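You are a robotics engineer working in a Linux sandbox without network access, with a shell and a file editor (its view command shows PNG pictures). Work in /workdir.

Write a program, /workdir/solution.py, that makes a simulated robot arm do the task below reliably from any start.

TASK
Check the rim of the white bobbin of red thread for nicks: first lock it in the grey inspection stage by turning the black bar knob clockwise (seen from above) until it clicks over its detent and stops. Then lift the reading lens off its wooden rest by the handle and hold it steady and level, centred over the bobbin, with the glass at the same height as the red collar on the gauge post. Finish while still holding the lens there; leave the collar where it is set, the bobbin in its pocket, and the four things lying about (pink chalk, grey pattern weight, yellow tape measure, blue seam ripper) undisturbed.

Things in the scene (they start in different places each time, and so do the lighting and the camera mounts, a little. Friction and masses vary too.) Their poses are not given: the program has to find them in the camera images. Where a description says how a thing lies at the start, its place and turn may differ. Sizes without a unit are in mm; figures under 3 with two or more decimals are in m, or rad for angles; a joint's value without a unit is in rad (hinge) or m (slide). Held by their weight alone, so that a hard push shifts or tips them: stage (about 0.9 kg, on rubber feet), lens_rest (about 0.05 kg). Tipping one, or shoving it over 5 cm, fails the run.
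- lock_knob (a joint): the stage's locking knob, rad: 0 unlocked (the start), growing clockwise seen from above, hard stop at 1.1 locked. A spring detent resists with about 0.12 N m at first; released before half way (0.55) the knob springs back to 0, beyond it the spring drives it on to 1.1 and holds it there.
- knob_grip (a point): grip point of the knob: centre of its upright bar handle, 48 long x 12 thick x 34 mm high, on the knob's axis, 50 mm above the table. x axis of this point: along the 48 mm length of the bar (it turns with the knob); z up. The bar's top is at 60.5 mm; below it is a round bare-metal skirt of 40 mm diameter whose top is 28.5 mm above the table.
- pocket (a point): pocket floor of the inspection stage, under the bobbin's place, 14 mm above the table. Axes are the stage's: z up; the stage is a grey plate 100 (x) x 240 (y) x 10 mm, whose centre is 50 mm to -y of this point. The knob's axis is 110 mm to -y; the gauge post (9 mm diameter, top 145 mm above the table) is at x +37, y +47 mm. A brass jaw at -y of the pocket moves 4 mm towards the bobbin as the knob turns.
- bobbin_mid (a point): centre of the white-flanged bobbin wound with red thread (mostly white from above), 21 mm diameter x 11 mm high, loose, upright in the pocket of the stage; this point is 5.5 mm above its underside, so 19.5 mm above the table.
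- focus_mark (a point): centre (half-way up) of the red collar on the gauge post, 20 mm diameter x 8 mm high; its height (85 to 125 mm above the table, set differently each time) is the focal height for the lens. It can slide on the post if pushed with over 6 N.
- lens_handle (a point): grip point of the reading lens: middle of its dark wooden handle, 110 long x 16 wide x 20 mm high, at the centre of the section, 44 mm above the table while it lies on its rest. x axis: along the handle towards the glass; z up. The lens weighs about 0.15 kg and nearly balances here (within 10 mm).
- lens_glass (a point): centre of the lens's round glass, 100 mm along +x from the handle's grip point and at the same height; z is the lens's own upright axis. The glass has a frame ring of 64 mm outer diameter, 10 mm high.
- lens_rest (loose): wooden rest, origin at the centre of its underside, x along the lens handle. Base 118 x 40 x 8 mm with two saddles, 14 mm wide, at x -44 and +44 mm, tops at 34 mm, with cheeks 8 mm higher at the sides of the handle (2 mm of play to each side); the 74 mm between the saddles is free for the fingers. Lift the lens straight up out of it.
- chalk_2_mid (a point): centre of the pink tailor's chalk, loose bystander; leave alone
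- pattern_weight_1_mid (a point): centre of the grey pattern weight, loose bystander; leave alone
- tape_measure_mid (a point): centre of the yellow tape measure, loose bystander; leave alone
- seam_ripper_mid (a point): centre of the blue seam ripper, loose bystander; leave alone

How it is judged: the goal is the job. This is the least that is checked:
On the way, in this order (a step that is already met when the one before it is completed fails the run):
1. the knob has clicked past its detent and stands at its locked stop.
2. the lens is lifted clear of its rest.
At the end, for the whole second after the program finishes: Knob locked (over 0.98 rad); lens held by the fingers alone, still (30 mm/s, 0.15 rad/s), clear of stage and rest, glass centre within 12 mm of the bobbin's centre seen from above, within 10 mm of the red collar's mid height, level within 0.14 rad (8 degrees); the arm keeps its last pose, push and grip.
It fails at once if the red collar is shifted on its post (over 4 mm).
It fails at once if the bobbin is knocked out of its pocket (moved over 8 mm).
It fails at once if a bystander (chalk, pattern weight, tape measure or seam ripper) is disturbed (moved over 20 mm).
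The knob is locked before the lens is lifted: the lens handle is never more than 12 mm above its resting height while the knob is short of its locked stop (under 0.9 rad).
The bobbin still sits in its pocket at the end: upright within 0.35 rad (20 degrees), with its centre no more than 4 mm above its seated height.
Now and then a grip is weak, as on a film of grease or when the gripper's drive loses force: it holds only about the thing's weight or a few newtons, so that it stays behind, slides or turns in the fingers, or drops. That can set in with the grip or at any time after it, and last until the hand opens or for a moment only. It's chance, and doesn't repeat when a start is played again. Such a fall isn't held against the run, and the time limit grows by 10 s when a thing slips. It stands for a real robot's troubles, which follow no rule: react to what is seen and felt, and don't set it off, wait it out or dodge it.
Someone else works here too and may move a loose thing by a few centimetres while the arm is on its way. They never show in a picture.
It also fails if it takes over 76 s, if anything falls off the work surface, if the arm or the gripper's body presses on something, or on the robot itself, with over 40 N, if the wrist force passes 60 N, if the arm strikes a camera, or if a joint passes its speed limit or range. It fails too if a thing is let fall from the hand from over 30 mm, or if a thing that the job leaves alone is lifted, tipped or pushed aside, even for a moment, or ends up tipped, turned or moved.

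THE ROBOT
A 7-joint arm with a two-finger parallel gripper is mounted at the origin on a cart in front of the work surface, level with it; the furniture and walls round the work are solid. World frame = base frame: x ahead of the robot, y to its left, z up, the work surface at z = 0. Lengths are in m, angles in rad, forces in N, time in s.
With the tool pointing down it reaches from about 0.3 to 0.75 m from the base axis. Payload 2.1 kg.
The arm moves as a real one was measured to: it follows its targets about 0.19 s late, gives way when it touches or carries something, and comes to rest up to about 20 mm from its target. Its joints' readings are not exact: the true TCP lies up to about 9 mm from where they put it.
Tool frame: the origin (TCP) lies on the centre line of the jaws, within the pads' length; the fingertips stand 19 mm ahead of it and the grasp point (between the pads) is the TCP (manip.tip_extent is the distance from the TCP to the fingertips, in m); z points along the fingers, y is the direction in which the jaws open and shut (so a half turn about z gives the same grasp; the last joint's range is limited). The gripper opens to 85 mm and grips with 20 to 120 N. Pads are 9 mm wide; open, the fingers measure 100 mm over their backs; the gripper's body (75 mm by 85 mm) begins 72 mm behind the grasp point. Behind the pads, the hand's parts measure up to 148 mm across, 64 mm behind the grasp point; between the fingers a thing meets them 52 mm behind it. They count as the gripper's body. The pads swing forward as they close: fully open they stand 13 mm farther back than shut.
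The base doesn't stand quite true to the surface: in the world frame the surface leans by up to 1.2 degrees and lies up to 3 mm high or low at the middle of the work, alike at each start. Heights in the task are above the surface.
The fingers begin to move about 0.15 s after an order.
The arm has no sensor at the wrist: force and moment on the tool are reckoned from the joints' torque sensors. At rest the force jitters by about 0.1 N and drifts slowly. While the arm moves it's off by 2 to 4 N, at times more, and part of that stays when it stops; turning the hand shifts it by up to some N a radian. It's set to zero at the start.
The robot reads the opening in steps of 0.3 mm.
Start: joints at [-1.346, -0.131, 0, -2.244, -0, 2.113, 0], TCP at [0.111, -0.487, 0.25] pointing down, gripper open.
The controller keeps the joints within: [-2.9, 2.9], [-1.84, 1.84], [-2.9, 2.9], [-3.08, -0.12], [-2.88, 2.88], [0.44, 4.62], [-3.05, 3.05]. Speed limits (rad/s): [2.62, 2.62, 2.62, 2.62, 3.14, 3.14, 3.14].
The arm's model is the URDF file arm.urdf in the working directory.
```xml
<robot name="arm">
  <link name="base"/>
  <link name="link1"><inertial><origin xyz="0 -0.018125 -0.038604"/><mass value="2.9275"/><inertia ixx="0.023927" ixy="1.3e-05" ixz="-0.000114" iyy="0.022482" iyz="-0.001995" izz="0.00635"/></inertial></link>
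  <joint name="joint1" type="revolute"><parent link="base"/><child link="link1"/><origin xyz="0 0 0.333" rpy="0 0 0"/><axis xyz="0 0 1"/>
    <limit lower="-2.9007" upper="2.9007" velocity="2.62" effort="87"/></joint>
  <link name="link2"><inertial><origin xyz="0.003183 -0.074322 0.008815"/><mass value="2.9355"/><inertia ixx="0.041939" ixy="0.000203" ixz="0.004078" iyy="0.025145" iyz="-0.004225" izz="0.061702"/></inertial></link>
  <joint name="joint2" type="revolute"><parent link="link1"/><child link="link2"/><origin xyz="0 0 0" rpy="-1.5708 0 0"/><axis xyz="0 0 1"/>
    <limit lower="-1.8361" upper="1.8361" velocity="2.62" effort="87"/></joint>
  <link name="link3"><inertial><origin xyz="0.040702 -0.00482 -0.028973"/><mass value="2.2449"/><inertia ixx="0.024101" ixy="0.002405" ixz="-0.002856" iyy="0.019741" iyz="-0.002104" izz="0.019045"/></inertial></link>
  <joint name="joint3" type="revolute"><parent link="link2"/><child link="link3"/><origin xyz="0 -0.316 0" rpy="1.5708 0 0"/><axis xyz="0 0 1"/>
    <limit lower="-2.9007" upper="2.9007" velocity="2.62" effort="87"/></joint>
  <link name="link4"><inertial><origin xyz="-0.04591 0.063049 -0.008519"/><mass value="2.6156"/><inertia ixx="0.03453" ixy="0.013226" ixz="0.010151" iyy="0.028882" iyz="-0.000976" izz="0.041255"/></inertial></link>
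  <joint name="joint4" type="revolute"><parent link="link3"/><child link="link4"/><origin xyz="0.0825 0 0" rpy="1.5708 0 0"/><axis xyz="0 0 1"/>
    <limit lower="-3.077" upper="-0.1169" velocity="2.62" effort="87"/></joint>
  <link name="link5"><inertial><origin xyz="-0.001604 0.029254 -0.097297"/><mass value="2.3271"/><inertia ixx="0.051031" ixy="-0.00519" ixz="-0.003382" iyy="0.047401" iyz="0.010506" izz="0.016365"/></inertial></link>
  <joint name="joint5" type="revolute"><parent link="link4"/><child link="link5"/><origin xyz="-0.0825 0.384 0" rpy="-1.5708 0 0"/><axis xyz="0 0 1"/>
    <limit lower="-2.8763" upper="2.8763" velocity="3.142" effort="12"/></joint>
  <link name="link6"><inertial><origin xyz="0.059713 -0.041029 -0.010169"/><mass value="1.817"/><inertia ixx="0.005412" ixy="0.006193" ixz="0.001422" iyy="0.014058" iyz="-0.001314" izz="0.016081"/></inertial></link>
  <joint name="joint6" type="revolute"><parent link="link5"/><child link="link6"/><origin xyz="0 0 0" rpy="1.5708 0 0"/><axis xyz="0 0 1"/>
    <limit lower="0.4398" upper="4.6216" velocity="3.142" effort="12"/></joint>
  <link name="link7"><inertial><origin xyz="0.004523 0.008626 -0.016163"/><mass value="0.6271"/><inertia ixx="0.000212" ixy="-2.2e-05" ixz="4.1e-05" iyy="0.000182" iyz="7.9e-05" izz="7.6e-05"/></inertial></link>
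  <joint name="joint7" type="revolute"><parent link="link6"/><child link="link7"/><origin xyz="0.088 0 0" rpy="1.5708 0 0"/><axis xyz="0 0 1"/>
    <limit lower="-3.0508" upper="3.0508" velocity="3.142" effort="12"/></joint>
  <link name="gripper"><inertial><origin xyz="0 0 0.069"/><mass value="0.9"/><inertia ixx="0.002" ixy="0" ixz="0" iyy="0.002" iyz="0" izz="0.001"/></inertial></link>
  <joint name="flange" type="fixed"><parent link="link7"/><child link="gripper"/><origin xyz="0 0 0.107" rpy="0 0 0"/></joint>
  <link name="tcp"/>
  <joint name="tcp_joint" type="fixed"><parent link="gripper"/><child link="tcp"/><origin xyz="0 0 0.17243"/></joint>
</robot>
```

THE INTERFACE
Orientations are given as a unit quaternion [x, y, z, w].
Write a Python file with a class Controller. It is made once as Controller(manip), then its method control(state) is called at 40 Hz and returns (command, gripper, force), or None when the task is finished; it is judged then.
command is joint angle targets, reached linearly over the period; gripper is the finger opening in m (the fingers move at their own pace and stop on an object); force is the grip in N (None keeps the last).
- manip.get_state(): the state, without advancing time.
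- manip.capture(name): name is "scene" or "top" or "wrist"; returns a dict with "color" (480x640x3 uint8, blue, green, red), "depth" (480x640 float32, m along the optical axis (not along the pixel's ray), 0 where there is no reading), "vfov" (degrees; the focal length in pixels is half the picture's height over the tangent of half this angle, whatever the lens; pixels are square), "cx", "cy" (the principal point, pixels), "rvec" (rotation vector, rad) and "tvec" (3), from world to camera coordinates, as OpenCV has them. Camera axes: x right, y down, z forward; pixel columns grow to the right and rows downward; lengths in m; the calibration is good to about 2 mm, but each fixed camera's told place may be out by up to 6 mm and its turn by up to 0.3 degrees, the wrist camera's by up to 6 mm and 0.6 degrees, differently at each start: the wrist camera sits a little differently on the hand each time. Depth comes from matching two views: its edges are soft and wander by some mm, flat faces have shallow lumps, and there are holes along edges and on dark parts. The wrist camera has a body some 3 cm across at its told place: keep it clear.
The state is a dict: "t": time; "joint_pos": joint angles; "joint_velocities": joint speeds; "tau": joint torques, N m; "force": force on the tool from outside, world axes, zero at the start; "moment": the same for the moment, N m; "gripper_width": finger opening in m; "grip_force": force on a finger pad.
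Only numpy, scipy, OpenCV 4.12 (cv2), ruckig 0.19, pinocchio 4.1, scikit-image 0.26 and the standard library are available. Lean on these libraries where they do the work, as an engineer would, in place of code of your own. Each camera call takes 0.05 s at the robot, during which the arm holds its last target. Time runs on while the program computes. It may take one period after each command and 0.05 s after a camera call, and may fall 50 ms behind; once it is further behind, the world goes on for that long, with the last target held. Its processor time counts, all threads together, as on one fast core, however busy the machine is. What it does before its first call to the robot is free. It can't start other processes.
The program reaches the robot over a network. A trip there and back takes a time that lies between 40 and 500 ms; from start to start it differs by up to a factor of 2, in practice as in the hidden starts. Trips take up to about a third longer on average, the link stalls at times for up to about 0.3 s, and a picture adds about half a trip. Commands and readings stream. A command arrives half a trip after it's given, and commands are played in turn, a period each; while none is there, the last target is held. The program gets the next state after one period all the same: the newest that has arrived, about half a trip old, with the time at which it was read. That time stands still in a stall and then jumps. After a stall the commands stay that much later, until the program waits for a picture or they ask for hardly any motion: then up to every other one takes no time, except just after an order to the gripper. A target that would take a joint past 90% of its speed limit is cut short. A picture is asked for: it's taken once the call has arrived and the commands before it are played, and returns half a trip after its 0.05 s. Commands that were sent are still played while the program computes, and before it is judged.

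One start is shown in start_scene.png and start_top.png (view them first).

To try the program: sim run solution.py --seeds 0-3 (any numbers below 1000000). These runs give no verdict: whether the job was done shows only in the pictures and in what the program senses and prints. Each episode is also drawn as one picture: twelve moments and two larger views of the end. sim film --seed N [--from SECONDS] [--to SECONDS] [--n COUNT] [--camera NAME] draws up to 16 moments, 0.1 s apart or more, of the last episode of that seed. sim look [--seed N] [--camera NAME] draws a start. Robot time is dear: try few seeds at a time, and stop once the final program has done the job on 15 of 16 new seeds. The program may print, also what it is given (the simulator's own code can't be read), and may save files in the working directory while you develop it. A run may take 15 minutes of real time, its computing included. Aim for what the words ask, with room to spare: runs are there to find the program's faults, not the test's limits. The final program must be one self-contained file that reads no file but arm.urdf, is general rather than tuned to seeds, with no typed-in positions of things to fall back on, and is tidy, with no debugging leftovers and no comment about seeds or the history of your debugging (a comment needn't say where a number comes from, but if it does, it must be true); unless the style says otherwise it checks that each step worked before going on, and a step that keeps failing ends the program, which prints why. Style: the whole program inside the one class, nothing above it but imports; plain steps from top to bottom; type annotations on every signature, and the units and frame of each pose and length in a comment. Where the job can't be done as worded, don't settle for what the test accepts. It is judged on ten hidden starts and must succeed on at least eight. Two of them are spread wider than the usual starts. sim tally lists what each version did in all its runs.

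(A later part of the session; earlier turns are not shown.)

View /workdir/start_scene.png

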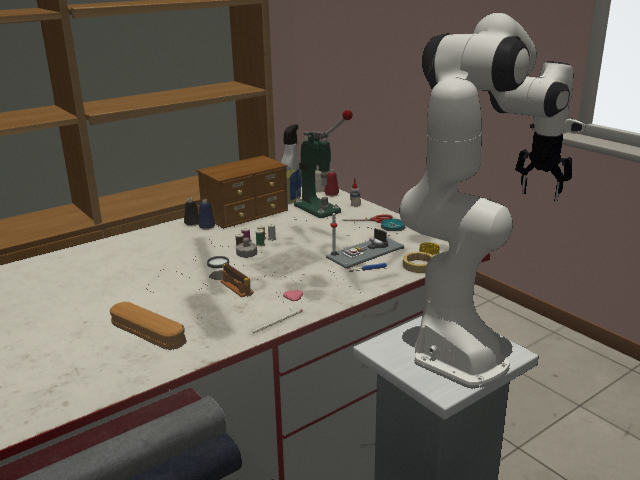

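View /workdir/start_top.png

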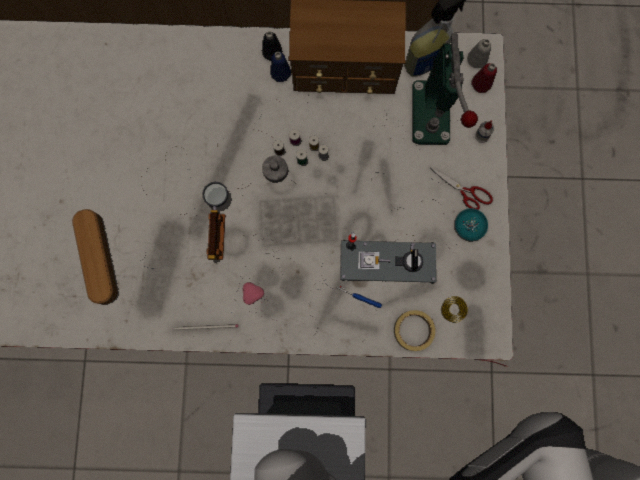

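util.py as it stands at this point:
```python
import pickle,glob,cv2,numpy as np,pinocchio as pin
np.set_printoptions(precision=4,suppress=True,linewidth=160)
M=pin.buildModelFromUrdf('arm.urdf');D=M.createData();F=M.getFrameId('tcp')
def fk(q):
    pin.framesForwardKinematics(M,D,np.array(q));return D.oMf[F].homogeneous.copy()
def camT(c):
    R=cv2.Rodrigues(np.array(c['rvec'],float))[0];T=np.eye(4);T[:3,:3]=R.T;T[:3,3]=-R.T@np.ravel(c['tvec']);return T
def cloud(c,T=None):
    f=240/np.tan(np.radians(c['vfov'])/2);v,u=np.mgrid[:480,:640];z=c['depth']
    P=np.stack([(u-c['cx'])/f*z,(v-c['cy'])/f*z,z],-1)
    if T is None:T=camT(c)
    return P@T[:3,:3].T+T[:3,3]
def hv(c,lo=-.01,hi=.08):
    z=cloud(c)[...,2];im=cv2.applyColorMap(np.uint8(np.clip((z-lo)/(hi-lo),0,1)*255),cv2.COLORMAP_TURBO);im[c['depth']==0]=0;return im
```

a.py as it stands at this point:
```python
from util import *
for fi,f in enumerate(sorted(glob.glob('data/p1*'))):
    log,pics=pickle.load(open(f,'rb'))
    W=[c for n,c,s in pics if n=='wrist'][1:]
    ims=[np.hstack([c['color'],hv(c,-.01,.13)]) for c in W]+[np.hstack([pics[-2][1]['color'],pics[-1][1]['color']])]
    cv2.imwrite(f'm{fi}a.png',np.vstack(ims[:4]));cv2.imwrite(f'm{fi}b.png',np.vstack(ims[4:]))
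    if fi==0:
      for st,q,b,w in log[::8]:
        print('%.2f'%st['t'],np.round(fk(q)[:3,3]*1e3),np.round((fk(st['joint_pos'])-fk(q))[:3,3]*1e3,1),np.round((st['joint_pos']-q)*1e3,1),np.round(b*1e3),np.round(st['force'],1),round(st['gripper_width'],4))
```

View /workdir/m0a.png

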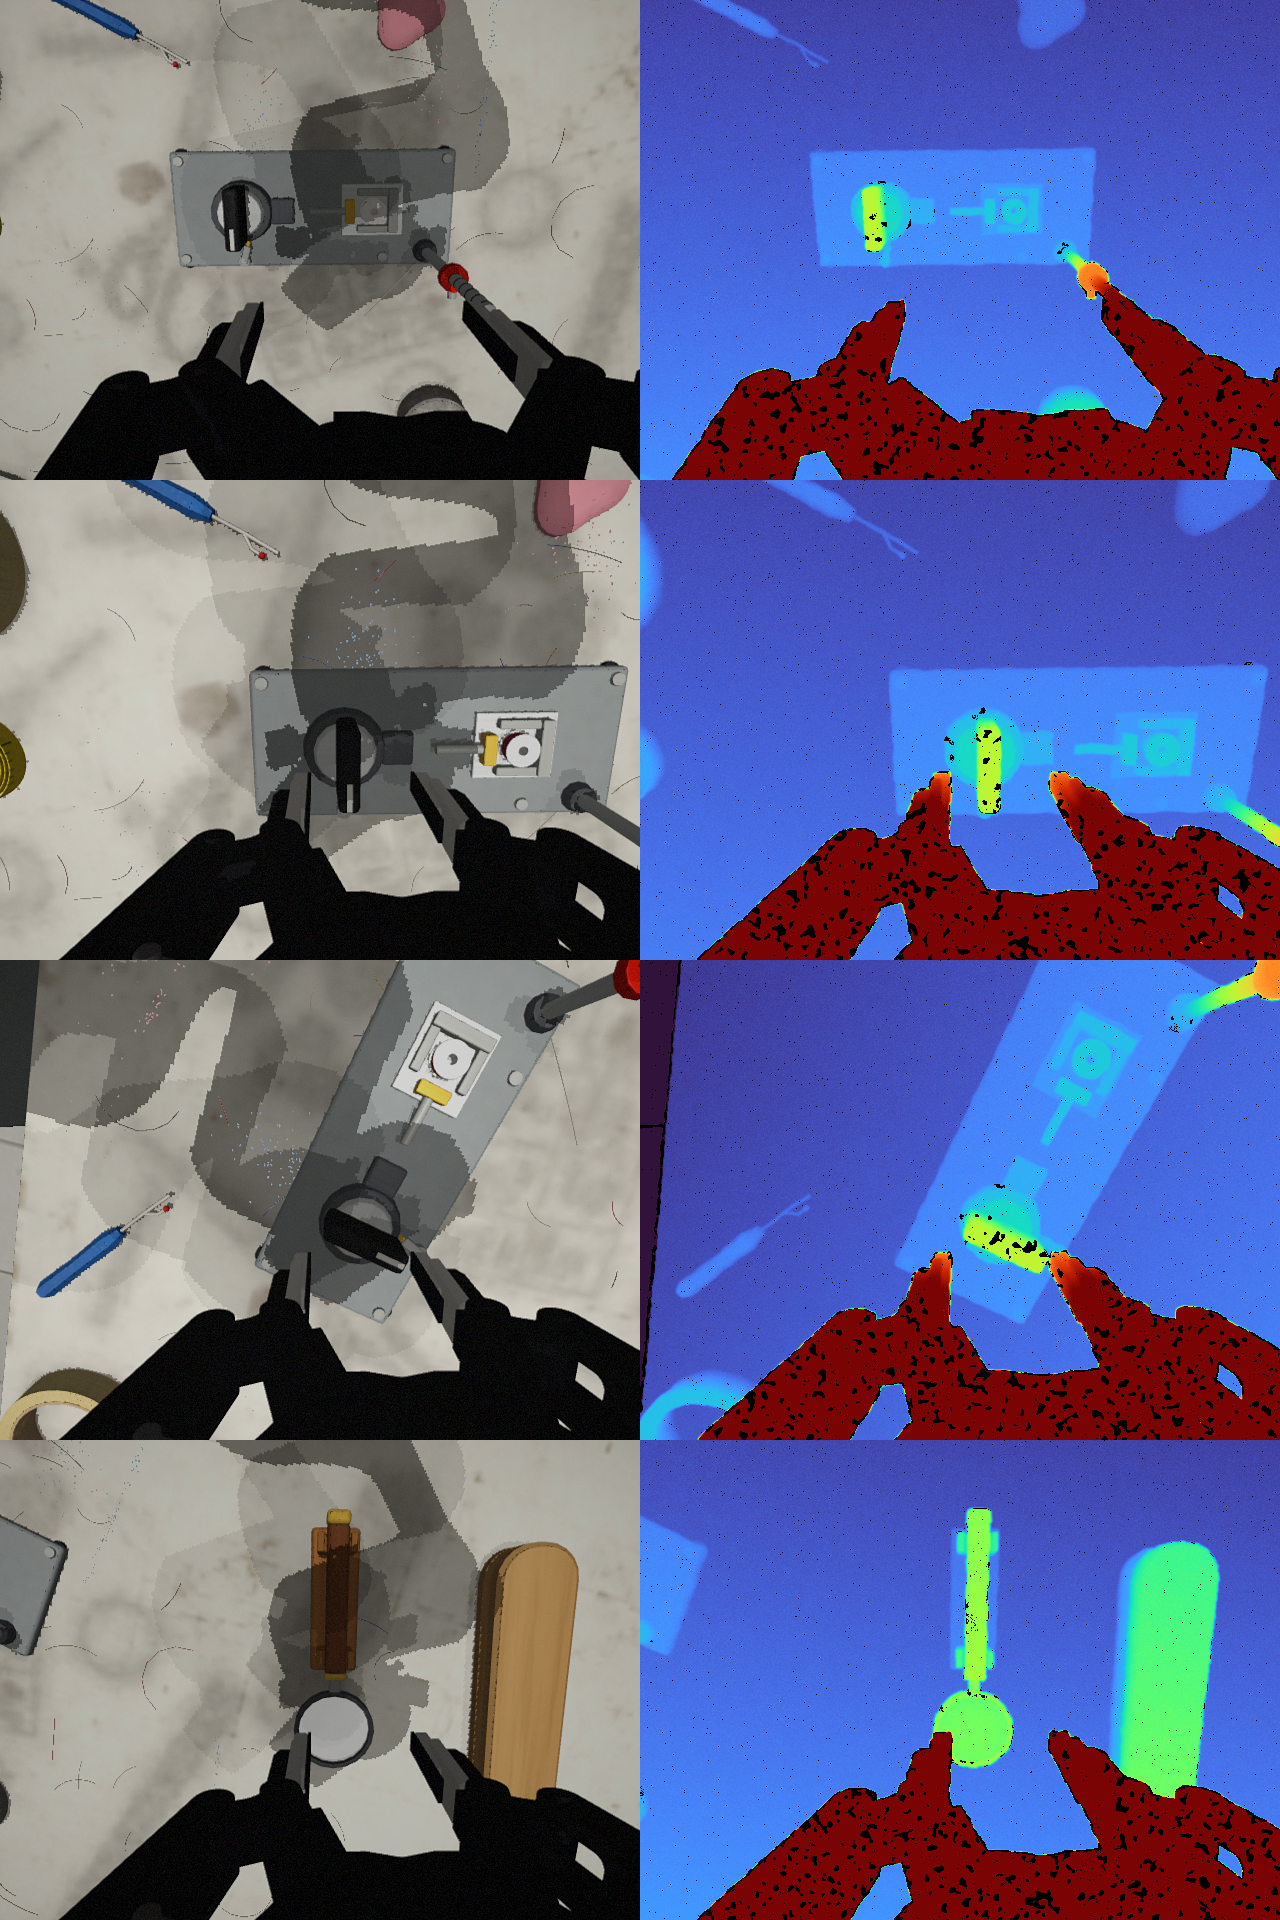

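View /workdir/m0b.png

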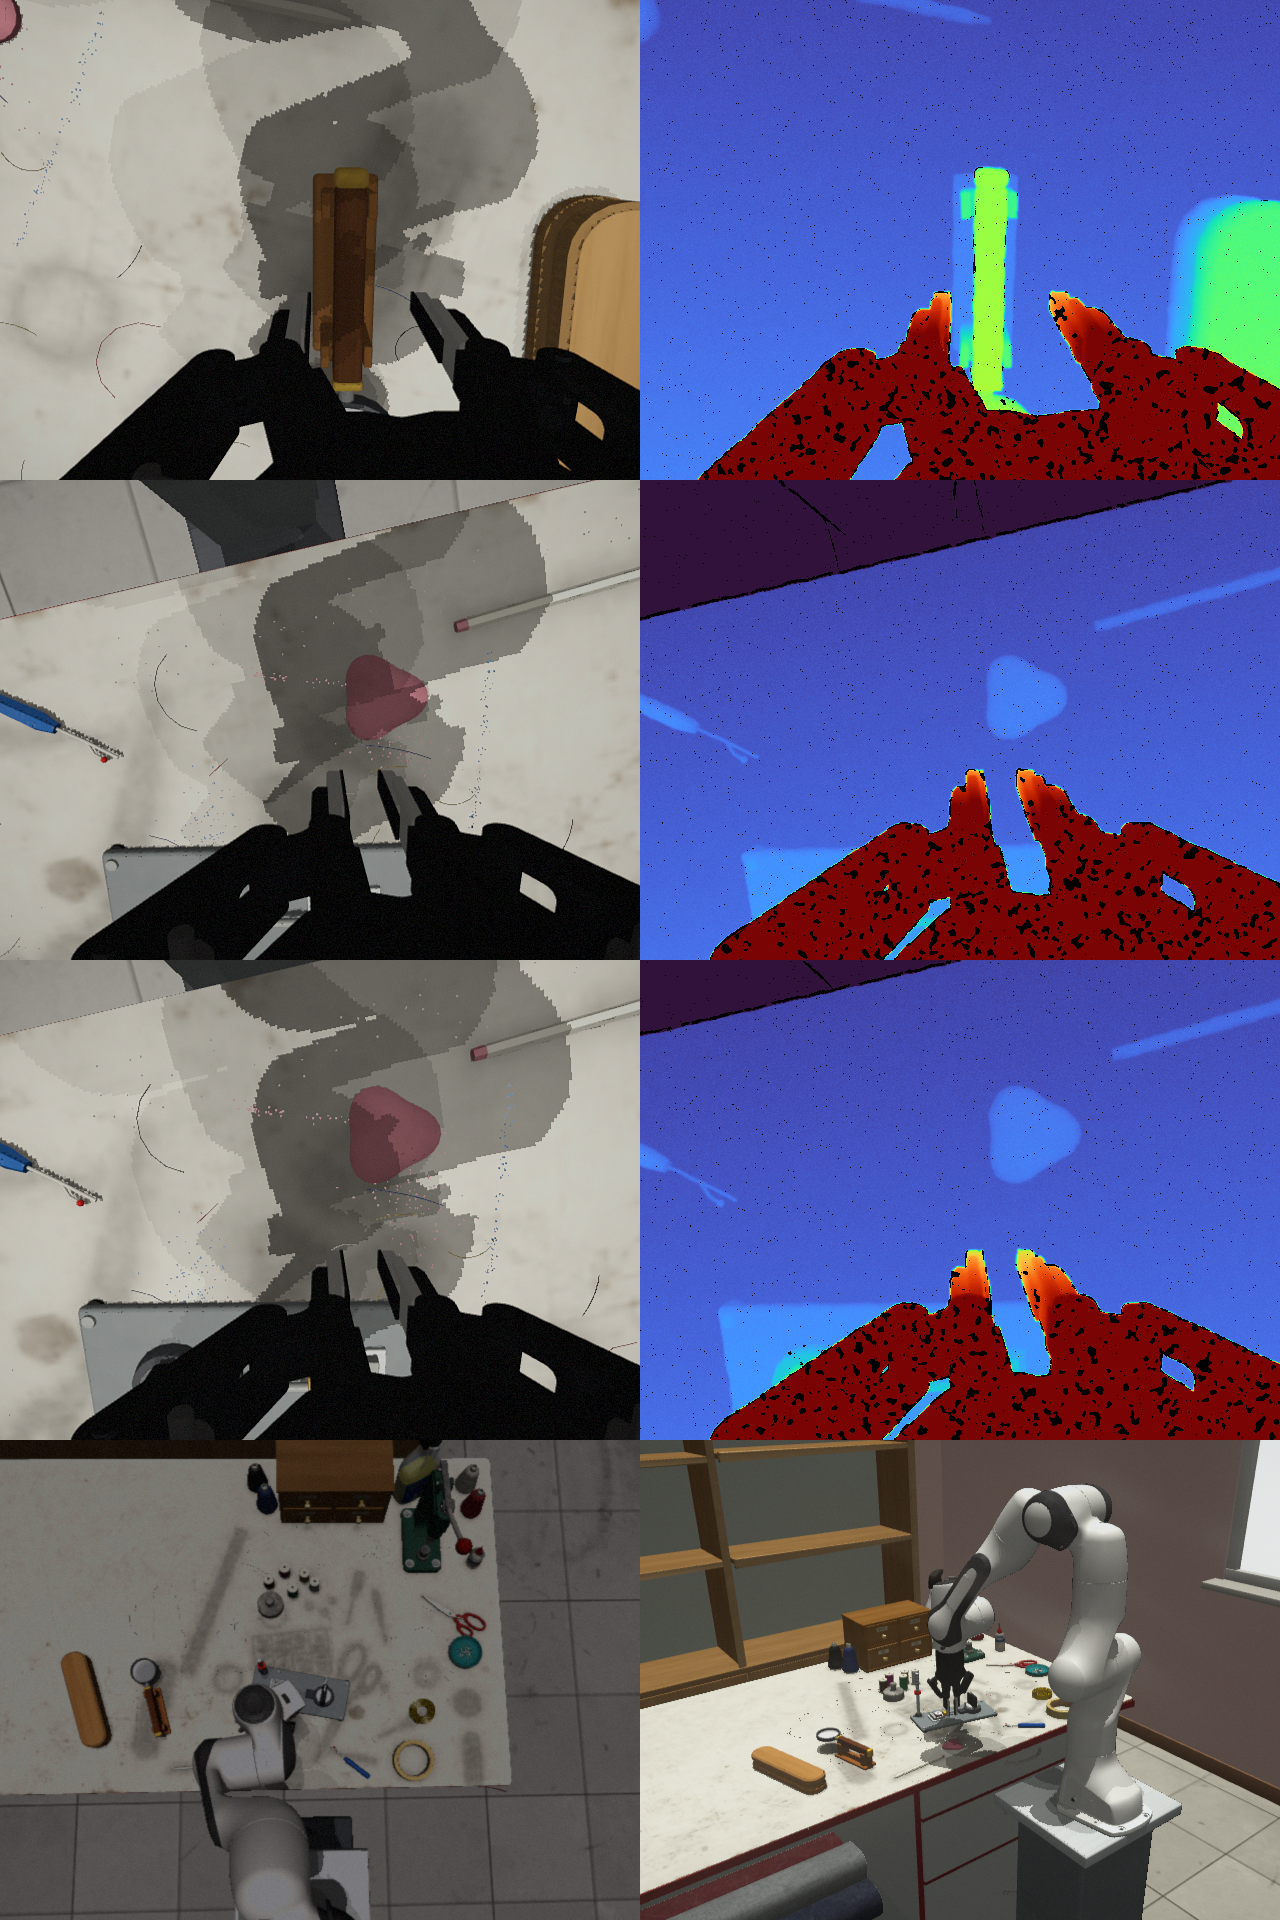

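```bash
cd /workdir; cat > ident.py <<'E'
from util import *
import sys
from scipy.optimize import least_squares
for f in sorted(glob.glob(sys.argv[1])):
    log,pics=pickle.load(open(f,'rb'))[:2]
    t=np.array([l[0]['t'] for l in log]);Q=np.array([l[0]['joint_pos'] for l in log]);C=np.array([l[1]+l[2] for l in log])
    tt=np.arange(t[1],t[-1],.025);t=t+np.arange(len(t))*1e-7
    for j in range(7):
        q=np.interp(tt,t,Q[:,j])
        def sim(p):
            c=np.interp(tt-p[0],t,C[:,j]);x=q[0];o=[]
            for ci in c:
                o.append(x);e=ci-x;x+=(max(e-p[2],0)+min(e+p[3],0))*.025/p[1]
            return np.array(o)-q
        r=least_squares(sim,[.1,.18,.02,.02],loss='soft_l1',f_scale=.002);print(j,r.x,np.median(abs(r.fun)).round(4))
    for n,c,s in pics:
        if n=='wrist':print((np.linalg.inv(fk(s['joint_pos']))@camT(c))[:3,3])
E
python ident.py 'data/p1*'; cat > a.py <<'E'
from util import *
ims=[]
for f in sorted(glob.glob('data/p1*')):
    log,pics=pickle.load(open(f,'rb'))
    W=[(c,s) for n,c,s in pics if n=='wrist'][1:]
    for i,(x0,x1,y0,y1) in[(3,(-.14,.09,-.04,.04)),(4,(-.08,.15,-.04,.04)),(0,(-.1,.13,.04,.12))]:
        c,s=W[i];T=np.diag([1,-1,-1,1])@np.linalg.inv(fk(s['joint_pos']))@camT(c)
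        k=c['depth']>.19;p=cloud(c,T)[k];col=c['color'][k];A=np.c_[p[:,:2],np.ones(len(p))];k=abs(p[:,2]-np.median(p[:,2]))<.015
        for t in(.005,.003,.002):
            pl=np.linalg.lstsq(A[k],p[k,2],rcond=None)[0];k=abs(A@pl-p[:,2])<t
        print(pl,np.std((A@pl-p[:,2])[k]),fk(s['joint_pos'])[2,3]);p[:,2]-=A@pl
        k=(p[:,0]>x0)&(p[:,0]<x1)&(p[:,1]>y0)&(p[:,1]<y1)&(p[:,2]>.003);p=p[k];col=col[k]
        zt=.15 if i==0 else .07
        im=np.full((320,2200,3),255,np.uint8)
        for g in range(0,2200,40):im[:,g]=220
        for g in range(0,320,40):im[g]=220
        for a,cc in zip(p,col):
            cc=cc.tolist()
            cv2.circle(im,(int((a[0]-x0)*4000),int((zt-a[2])*4000)),1,cc,-1);cv2.circle(im,(920+int((a[1]-y0)*4000),int((zt-a[2])*4000)),1,cc,-1)
            if a[2]>.044:cv2.circle(im,(1280+int((a[0]-x0)*4000),int((a[1]-y0)*4000)),1,cc,-1)
        ims.append(im)
cv2.imwrite('m.png',np.vstack(ims))
E
python a.py
```

View /workdir/m.png

```text
0 [0.1749 0.1551 0.0108 0.0149] 0.0024
1 [ 0.2749  0.3461 -0.1089 -0.0903] 0.0139
2 [0.4183 0.0085 0.0181 0.02  ] 0.0042
3 [0.2417 0.1426 0.0187 0.027 ] 0.0057
4 [0.1  0.18 0.02 0.02] 0.0
5 [0.275  0.0401 0.0191 0.0376] 0.0032
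6 [0.225  0.0839 0.0224 0.0141] 0.0027
[-0.0717  0.0219 -0.1521]
[-0.0715  0.022  -0.152 ]
[-0.0717  0.0218 -0.1521]
[-0.0716  0.0219 -0.1521]
[-0.0716  0.0221 -0.1521]
[-0.0717  0.0219 -0.1521]
[-0.0717  0.0219 -0.1522]
[-0.0713  0.0217 -0.1525]
0 [0.2083 0.1542 0.0098 0.0083] 0.0066
1 [0.3    0.1543 0.0024 0.0285] 0.0058
2 [0.3092 0.5695 0.017  0.02  ] 0.0043
3 [0.2749 0.1515 0.0226 0.0281] 0.0064
4 [0.1  0.18 0.02 0.02] 0.0
5 [0.284  0.0718 0.0207 0.0369] 0.0026
6 [0.2661 0.0969 0.022  0.0158] 0.0017
[-0.0717  0.0219 -0.1521]
[-0.0716  0.0221 -0.1521]
[-0.0717  0.0216 -0.1521]
[-0.0716  0.0219 -0.1521]
[-0.0717  0.0218 -0.1521]
[-0.0717  0.0219 -0.1521]
[-0.0718  0.022  -0.1527]
[-0.0717  0.0221 -0.1517]
[ 0.0389 -0.0036 -0.1927] 0.0007329445025047235 0.19918051310533424
[ 0.0327 -0.0007 -0.0952] 0.0006749906307925143 0.1012354277084116
[ 0.0309 -0.0019 -0.1941] 0.0007346105091244744 0.1994160075793167
[ 0.0314 -0.0104 -0.1932] 0.0007435090574983547 0.19911008344140219
[ 0.0202 -0.004  -0.0963] 0.0006827379321890652 0.10166952619095143
[ 0.0334 -0.0013 -0.1949] 0.0007381439715666502 0.20151515855944918
/workdir/ident.py:13: RuntimeWarning: overflow encountered in scalar divide
  o.append(x);e=ci-x;x+=(max(e-p[2],0)+min(e+p[3],0))*.025/p[1]
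```

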